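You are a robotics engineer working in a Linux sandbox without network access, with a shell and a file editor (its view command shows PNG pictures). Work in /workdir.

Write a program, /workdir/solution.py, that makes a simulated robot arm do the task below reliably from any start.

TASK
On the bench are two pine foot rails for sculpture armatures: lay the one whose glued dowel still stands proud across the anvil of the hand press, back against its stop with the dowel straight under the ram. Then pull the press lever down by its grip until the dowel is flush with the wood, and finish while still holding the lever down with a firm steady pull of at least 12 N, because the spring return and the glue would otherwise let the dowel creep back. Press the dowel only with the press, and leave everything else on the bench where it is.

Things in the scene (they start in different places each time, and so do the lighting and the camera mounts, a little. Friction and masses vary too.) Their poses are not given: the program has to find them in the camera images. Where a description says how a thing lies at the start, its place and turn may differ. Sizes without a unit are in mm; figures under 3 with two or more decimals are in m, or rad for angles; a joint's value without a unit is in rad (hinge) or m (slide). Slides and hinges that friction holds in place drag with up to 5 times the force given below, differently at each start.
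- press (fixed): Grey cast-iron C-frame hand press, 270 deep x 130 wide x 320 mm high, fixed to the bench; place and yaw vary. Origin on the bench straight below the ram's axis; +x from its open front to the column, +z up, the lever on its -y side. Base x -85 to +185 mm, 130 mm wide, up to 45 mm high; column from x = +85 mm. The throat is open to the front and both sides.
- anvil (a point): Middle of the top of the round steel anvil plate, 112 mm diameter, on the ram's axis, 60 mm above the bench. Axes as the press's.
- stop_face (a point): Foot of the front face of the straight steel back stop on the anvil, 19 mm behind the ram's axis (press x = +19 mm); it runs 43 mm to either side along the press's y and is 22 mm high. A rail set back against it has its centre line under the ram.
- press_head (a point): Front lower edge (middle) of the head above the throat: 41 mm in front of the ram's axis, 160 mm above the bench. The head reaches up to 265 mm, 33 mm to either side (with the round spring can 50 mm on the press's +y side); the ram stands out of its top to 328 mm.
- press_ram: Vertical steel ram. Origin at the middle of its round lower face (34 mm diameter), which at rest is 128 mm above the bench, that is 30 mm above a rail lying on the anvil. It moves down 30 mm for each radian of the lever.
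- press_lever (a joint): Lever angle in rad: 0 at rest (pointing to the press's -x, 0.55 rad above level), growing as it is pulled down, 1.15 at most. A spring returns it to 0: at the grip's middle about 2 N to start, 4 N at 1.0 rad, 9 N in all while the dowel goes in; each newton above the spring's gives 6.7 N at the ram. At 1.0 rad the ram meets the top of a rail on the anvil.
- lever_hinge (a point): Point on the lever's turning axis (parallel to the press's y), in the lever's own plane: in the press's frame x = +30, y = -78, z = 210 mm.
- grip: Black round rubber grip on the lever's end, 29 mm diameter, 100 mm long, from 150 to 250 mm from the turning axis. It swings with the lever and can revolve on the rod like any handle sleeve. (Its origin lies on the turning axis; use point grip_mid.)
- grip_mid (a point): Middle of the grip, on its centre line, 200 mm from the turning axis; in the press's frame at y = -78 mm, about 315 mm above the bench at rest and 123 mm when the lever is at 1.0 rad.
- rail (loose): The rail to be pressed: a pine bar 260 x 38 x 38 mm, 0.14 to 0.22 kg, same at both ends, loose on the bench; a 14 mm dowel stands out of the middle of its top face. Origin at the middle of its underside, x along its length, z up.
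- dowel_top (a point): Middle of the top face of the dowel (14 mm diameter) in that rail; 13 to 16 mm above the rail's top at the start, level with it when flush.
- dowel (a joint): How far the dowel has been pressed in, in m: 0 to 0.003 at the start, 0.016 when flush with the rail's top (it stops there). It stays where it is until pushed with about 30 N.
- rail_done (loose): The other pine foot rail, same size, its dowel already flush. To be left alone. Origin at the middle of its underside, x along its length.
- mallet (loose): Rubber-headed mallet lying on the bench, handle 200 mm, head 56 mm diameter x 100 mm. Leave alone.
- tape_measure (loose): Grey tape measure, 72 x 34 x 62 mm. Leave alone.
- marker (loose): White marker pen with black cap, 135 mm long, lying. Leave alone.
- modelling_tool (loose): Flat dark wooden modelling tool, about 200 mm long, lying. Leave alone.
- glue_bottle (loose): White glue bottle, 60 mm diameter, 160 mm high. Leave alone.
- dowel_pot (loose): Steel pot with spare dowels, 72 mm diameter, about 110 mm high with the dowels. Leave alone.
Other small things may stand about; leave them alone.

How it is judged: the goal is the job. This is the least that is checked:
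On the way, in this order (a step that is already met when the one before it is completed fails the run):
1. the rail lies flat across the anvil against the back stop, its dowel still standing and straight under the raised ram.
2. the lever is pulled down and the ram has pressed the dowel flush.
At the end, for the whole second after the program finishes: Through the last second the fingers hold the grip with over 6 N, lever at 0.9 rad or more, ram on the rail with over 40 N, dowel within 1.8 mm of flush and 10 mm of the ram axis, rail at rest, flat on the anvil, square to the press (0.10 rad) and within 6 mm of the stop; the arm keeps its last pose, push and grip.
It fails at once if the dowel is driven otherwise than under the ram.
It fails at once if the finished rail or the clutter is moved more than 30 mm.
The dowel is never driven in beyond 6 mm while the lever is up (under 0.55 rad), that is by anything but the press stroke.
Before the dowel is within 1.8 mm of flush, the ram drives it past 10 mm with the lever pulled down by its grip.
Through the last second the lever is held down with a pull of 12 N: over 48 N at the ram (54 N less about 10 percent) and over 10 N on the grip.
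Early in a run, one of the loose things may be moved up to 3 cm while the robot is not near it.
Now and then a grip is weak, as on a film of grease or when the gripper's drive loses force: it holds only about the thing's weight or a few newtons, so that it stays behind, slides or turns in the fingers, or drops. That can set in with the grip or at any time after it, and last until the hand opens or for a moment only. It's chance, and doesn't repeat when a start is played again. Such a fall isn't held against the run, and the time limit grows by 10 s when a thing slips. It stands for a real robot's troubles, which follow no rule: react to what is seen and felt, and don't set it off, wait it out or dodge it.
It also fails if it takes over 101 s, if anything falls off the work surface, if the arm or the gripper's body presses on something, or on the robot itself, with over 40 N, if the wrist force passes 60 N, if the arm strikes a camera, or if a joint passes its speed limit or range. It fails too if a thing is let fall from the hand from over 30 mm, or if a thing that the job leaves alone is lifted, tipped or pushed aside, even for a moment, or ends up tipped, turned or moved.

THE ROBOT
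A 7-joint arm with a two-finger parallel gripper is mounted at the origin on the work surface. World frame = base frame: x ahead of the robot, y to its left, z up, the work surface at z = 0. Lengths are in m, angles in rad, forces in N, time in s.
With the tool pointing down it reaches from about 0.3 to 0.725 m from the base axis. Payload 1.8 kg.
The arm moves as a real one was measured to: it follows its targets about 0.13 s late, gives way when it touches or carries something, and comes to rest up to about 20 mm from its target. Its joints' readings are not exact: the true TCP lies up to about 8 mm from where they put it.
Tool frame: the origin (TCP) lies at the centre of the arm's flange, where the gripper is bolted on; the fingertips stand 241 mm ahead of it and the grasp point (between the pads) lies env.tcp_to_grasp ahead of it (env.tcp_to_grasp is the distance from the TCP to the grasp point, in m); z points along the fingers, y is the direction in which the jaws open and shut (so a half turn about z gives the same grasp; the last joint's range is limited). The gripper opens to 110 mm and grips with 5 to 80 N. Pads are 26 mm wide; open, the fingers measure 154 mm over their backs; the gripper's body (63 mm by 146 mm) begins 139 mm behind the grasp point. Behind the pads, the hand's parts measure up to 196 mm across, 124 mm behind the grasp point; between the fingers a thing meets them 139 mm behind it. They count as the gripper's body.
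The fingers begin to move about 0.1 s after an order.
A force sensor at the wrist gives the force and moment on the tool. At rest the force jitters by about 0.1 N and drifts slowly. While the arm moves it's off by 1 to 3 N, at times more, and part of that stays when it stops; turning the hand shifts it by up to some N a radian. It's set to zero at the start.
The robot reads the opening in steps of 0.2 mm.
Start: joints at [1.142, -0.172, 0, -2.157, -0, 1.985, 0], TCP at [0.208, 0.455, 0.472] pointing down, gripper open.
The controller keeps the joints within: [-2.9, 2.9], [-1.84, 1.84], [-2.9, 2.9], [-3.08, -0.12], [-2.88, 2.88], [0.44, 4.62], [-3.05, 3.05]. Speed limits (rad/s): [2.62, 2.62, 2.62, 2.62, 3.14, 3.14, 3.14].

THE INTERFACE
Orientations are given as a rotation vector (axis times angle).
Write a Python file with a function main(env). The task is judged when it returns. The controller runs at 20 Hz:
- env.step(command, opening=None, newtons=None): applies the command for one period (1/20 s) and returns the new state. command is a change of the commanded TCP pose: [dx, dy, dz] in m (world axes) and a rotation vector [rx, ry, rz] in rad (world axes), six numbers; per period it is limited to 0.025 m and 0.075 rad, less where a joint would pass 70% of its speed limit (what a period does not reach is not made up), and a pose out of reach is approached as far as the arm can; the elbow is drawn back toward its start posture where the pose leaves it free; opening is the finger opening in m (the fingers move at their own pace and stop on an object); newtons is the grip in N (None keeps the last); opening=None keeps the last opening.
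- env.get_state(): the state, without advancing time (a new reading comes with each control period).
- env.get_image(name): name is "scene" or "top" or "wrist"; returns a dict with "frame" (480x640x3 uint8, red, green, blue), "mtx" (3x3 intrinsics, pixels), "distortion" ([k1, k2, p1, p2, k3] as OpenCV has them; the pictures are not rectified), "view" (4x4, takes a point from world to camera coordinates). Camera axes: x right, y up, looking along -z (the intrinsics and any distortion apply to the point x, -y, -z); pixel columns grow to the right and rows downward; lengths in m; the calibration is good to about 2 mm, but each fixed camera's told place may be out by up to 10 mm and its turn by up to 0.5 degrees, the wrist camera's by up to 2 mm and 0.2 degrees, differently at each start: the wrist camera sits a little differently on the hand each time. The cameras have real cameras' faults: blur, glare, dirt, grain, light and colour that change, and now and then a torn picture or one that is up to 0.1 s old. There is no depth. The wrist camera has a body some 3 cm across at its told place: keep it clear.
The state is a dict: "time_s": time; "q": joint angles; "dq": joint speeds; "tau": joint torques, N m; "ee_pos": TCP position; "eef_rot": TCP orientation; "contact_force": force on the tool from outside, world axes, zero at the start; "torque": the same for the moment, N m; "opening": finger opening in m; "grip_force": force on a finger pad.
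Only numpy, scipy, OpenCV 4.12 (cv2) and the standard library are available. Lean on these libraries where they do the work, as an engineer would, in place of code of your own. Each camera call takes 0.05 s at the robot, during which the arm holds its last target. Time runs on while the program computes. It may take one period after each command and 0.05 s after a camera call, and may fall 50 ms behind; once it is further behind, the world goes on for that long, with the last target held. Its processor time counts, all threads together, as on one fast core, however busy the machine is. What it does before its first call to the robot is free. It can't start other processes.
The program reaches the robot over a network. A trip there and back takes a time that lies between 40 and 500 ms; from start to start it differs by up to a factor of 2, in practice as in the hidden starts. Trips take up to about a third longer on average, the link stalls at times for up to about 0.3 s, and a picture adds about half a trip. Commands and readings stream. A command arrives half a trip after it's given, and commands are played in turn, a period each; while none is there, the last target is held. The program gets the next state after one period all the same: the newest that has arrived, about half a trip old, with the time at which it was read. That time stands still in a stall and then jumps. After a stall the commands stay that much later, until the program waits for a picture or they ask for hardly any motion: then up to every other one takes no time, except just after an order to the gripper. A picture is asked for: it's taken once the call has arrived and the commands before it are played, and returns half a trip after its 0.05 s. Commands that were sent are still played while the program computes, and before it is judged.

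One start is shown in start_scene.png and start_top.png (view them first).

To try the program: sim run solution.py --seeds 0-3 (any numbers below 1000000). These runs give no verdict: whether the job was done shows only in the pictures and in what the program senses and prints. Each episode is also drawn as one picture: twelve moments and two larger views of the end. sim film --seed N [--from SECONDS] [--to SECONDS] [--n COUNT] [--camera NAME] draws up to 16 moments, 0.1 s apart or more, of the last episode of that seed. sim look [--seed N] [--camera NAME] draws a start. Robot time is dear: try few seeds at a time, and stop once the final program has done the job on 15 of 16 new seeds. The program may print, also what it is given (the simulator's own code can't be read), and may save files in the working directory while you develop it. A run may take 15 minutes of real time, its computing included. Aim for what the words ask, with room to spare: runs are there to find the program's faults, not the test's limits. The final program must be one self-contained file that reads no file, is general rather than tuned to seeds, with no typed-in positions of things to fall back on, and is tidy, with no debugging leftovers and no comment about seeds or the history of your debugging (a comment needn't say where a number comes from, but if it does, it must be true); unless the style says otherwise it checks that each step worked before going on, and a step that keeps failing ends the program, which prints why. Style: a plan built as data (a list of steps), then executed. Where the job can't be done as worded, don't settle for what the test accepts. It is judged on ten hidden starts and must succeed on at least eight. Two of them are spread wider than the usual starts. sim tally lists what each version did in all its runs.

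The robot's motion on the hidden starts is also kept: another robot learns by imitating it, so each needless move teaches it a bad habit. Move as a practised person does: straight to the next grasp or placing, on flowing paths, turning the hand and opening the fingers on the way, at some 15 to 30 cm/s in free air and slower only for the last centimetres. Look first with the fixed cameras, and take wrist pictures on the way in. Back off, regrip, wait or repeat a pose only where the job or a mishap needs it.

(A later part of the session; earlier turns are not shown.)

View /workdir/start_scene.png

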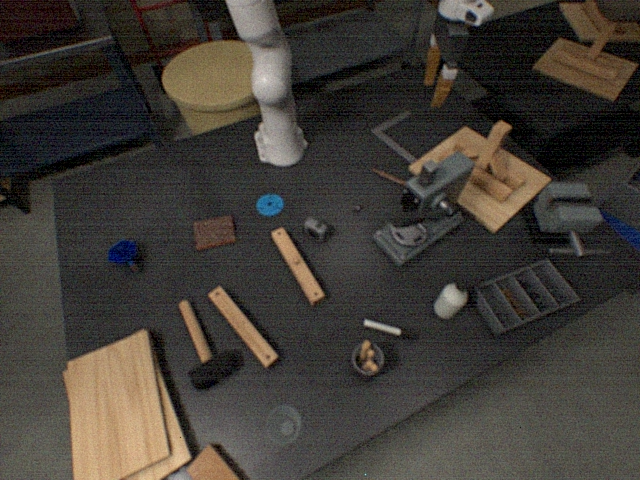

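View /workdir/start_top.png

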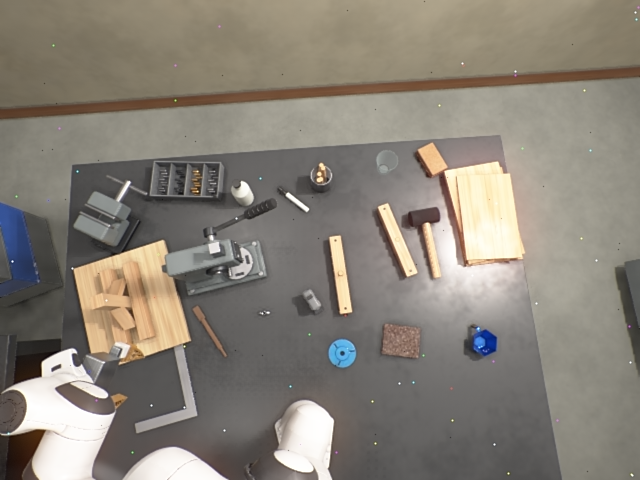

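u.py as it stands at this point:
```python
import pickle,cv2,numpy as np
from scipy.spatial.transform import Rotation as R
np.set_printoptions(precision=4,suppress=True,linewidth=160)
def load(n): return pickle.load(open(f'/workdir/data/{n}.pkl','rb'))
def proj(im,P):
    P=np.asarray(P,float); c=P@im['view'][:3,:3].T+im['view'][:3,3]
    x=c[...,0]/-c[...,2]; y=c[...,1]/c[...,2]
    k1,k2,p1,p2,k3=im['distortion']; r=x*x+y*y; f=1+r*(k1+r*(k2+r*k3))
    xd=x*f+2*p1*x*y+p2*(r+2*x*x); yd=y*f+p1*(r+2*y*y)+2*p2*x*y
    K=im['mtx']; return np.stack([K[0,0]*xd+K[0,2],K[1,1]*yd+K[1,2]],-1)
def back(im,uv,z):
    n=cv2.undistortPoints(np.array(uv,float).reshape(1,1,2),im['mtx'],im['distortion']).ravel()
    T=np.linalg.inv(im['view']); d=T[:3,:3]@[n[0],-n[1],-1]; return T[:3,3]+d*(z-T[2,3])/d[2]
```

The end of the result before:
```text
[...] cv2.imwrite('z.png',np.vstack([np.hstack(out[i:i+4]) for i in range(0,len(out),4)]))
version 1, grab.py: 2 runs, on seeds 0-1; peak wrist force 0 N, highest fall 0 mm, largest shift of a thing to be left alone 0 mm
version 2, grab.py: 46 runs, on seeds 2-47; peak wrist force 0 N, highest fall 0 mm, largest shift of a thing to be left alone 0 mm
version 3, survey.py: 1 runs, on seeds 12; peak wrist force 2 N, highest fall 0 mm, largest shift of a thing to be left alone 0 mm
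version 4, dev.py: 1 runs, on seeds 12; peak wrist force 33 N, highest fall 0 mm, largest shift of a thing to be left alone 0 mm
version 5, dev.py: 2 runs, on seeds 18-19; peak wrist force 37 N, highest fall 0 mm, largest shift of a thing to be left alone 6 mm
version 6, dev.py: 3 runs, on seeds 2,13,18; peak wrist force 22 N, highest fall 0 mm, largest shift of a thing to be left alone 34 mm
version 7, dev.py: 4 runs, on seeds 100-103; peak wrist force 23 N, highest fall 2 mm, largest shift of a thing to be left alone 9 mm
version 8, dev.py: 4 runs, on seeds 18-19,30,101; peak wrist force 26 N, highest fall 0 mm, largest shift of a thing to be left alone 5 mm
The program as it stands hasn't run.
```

```bash
cd /workdir && cat > t6.py <<'E'
from u import load
from full import *
from multiprocessing import Pool
np.set_printoptions(precision=3,suppress=True,linewidth=200)
SIDE=TAPE_OUTLINE[:26]; SL=TAPE_OUTLINE[26:]
def ts2(picture,xs,ys,yaws):
    m=EdgeMatcher(picture,xs,ys,0.04,signed=True)
    return np.array([0.7*np.abs(m.score(SIDE,y))+0.3*m.score(SL,y) for y in yaws])
def f(n):
    d=load(n)
    shots=[d['top'][0],d['scene'][0]] if n[0]=='s' else [[p[1] for p in d['pics'] if p[0]==c][0] for c in ('top','scene')]
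    G=[Picture(x,GREY) for x in shots]
    rails=find_on_bench([Picture(x,WOOD) for x in shots],rail_scores,span(0,np.pi/2,.05),2)
    rails.sort(key=lambda rail: -sum(dowel_mark(p, flat(*place)) for p, (place, _) in zip(G, rail)))
    pr=merged(find_on_bench(G,press_scores,span(np.pi/2,.9,.06))[0])[0]
    R=[facing_away(merged(r)[0]) for r in rails]
    tk=[(r,.15,.04) for r in R]+[(pr@pose((.05,0,0)),.15,.08),(pose((1.2,0,0)),.6,2)]
    o=n
    im=shots[0]['frame'][:,:,::-1].copy()
    for fn,c in ((tape_scores,(0,255,0)),(ts2,(0,0,255))):
        b=find_on_bench(G,fn,span(0,3.05,.2),1,tk)[0]; T,s=merged(b)
        gap=clearance(np.array([R[0]@GRASPS[0]]),finger_backs(.058),[(T,(-0.036, -0.017, 0), (0.036, 0.017, 0.058),0)])[0]
        o+=' | %s %.2f %.2f gap %.0f'%(T[:2,3],b[0][1],b[1][1],gap*1e3)
        for u in G[0].project(apply(T,SIDE[::2,:3])): cv2.circle(im,tuple(np.int32(u)),1,c,-1)
    go=clearance(np.array([R[0]@GRASPS[0]]),finger_backs(.058),[rail_obstacle(R[1])])[0]
    c=G[0].project(apply(R[0],(-.1,0,0))).astype(int)
    im=cv2.copyMakeBorder(im,100,100,100,100,0)[c[1]+20:c[1]+180,c[0]+10:c[0]+190].copy(); cv2.putText(im,n,(3,14),0,.5,(0,255,255),1)
    return o+' other %.0f'%(go*1e3),im
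if __name__=='__main__':
    r=Pool(4).map(f,['s%d'%s for s in range(48)]+['d100','d101','d102','d103'])
    for o,_ in r: print(o)
    ims=[i for _,i in r]
    while len(ims)%9: ims.append(ims[0]*0)
    cv2.imwrite('z.png',np.vstack([np.hstack(ims[i:i+9]) for i in range(0,len(ims),9)]))
E
python3 t6.py
```

View /workdir/z.png

```text
s0 | [0.439 0.059] 0.84 0.30 gap 214 | [0.439 0.059] 0.84 0.30 gap 214 other 57
s1 | [ 0.33  -0.095] 0.87 0.35 gap 198 | [ 0.33  -0.095] 0.87 0.35 gap 197 other 107
s2 | [ 0.316 -0.019] 0.86 0.27 gap 191 | [ 0.318 -0.024] 0.83 0.34 gap 186 other 31
s3 | [ 0.365 -0.056] 0.86 0.55 gap 90 | [ 0.365 -0.056] 0.86 0.54 gap 90 other 25
s4 | [ 0.35  -0.059] 0.85 0.50 gap 106 | [ 0.35  -0.059] 0.85 0.49 gap 106 other 64
s5 | [ 0.369 -0.088] 0.87 0.44 gap 65 | [ 0.369 -0.088] 0.87 0.44 gap 65 other 101
s6 | [ 0.334 -0.053] 0.63 0.28 gap 20 | [ 0.333 -0.061] 0.62 0.33 gap 20 other 183
s7 | [ 0.372 -0.025] 0.89 0.68 gap 231 | [ 0.372 -0.025] 0.89 0.68 gap 231 other 56
s8 | [ 0.372 -0.085] 0.92 0.75 gap 78 | [ 0.372 -0.085] 0.92 0.75 gap 78 other 59
s9 | [ 0.339 -0.041] 0.83 0.63 gap 164 | [ 0.339 -0.041] 0.82 0.62 gap 163 other 116
s10 | [ 0.341 -0.06 ] 0.87 0.35 gap 207 | [ 0.348 -0.061] 0.87 0.43 gap 205 other 100
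s11 | [ 0.392 -0.03 ] 0.86 0.70 gap 41 | [ 0.392 -0.03 ] 0.85 0.70 gap 41 other 150
s12 | [ 0.328 -0.063] 0.88 0.70 gap 226 | [ 0.328 -0.063] 0.88 0.70 gap 226 other 24
s13 | [ 0.346 -0.074] 0.81 0.68 gap 162 | [ 0.346 -0.074] 0.80 0.68 gap 162 other 10
s14 | [ 0.336 -0.09 ] 0.90 0.65 gap 135 | [ 0.336 -0.09 ] 0.89 0.65 gap 135 other 13
s15 | [ 0.4   -0.066] 0.85 0.75 gap 132 | [ 0.4   -0.066] 0.85 0.75 gap 131 other 24
s16 | [ 0.311 -0.032] 0.82 0.74 gap 121 | [ 0.311 -0.032] 0.81 0.73 gap 121 other 17
s17 | [ 0.36  -0.056] 0.88 0.67 gap 75 | [ 0.36  -0.056] 0.87 0.66 gap 75 other 82
s18 | [ 0.345 -0.11 ] 0.88 0.38 gap 151 | [ 0.352 -0.112] 0.87 0.38 gap 144 other 54
s19 | [ 0.371 -0.075] 0.74 0.57 gap 9 | [ 0.37  -0.075] 0.73 0.57 gap 9 other 111
s20 | [ 0.354 -0.067] 0.82 0.69 gap 203 | [ 0.354 -0.067] 0.82 0.68 gap 203 other 16
s21 | [ 0.396 -0.061] 0.66 0.59 gap 78 | [ 0.396 -0.061] 0.67 0.59 gap 78 other 56
s22 | [ 0.361 -0.034] 0.69 0.66 gap 135 | [ 0.361 -0.035] 0.69 0.65 gap 135 other 53
s23 | [ 0.365 -0.03 ] 0.84 0.77 gap 229 | [ 0.365 -0.03 ] 0.84 0.76 gap 229 other 83
s24 | [ 0.323 -0.091] 0.88 0.75 gap 129 | [ 0.323 -0.091] 0.88 0.74 gap 129 other 30
s25 | [ 0.368 -0.041] 0.81 0.70 gap 274 | [ 0.368 -0.041] 0.81 0.69 gap 274 other 111
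s26 | [ 0.315 -0.041] 0.85 0.43 gap 50 | [ 0.315 -0.041] 0.84 0.42 gap 50 other 169
s27 | [ 0.372 -0.036] 0.87 0.72 gap 146 | [ 0.372 -0.036] 0.86 0.71 gap 146 other 3
s28 | [ 0.327 -0.102] 0.87 0.74 gap 108 | [ 0.327 -0.102] 0.87 0.74 gap 108 other 184
s29 | [ 0.371 -0.055] 0.92 0.75 gap 233 | [ 0.372 -0.055] 0.92 0.75 gap 233 other 77
s30 | [ 0.355 -0.05 ] 0.90 0.78 gap 127 | [ 0.355 -0.05 ] 0.90 0.78 gap 127 other 5
s31 | [ 0.38  -0.087] 0.78 0.63 gap 75 | [ 0.38  -0.087] 0.78 0.63 gap 75 other 147
s32 | [ 0.371 -0.086] 0.86 0.71 gap 154 | [ 0.371 -0.086] 0.85 0.71 gap 155 other 25
s33 | [ 0.368 -0.027] 0.75 0.32 gap 224 | [ 0.372 -0.032] 0.76 0.36 gap 213 other 114
s34 | [ 0.354 -0.088] 0.86 0.59 gap 106 | [ 0.354 -0.088] 0.85 0.59 gap 106 other 39
s35 | [ 0.353 -0.115] 0.89 0.43 gap 123 | [ 0.353 -0.115] 0.88 0.43 gap 123 other 15
s36 | [ 0.337 -0.069] 0.85 0.61 gap 226 | [ 0.337 -0.069] 0.84 0.61 gap 226 other 123
s37 | [ 0.323 -0.04 ] 0.90 0.68 gap 220 | [ 0.323 -0.04 ] 0.90 0.67 gap 220 other 146
s38 | [ 0.335 -0.106] 0.85 0.55 gap 196 | [ 0.335 -0.106] 0.84 0.54 gap 195 other 6
s39 | [ 0.371 -0.1  ] 0.86 0.70 gap 69 | [ 0.371 -0.1  ] 0.86 0.70 gap 69 other 211
s40 | [ 0.395 -0.075] 0.86 0.71 gap 42 | [ 0.395 -0.075] 0.86 0.70 gap 42 other 13
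s41 | [ 0.35  -0.075] 0.88 0.78 gap 68 | [ 0.35  -0.075] 0.87 0.78 gap 68 other 140
s42 | [ 0.392 -0.036] 0.84 0.77 gap 273 | [ 0.392 -0.036] 0.83 0.76 gap 273 other 121
s43 | [ 0.359 -0.062] 0.86 0.35 gap 186 | [ 0.359 -0.062] 0.86 0.36 gap 186 other 57
s44 | [ 0.376 -0.09 ] 0.91 0.66 gap 71 | [ 0.376 -0.09 ] 0.91 0.65 gap 71 other 159
s45 | [ 0.38  -0.125] 0.90 0.25 gap 82 | [ 0.388 -0.127] 0.88 0.46 gap 75 other 73
s46 | [ 0.368 -0.105] 0.86 0.23 gap 71 | [ 0.373 -0.107] 0.86 0.42 gap 67 other 44
s47 | [ 0.358 -0.086] 0.89 0.76 gap 245 | [ 0.358 -0.086] 0.89 0.76 gap 245 other 157
d100 | [ 0.386 -0.047] 0.76 0.24 gap 110 | [ 0.393 -0.044] 0.76 0.38 gap 107 other 46
d101 | [ 0.38  -0.034] 0.90 0.77 gap 164 | [ 0.38  -0.034] 0.89 0.76 gap 164 other 83
d102 | [ 0.384 -0.071] 0.84 0.71 gap 222 | [ 0.384 -0.07 ] 0.83 0.70 gap 222 other 148
d103 | [ 0.333 -0.037] 0.87 0.31 gap 17 | [ 0.333 -0.037] 0.86 0.30 gap 17 other 177
```

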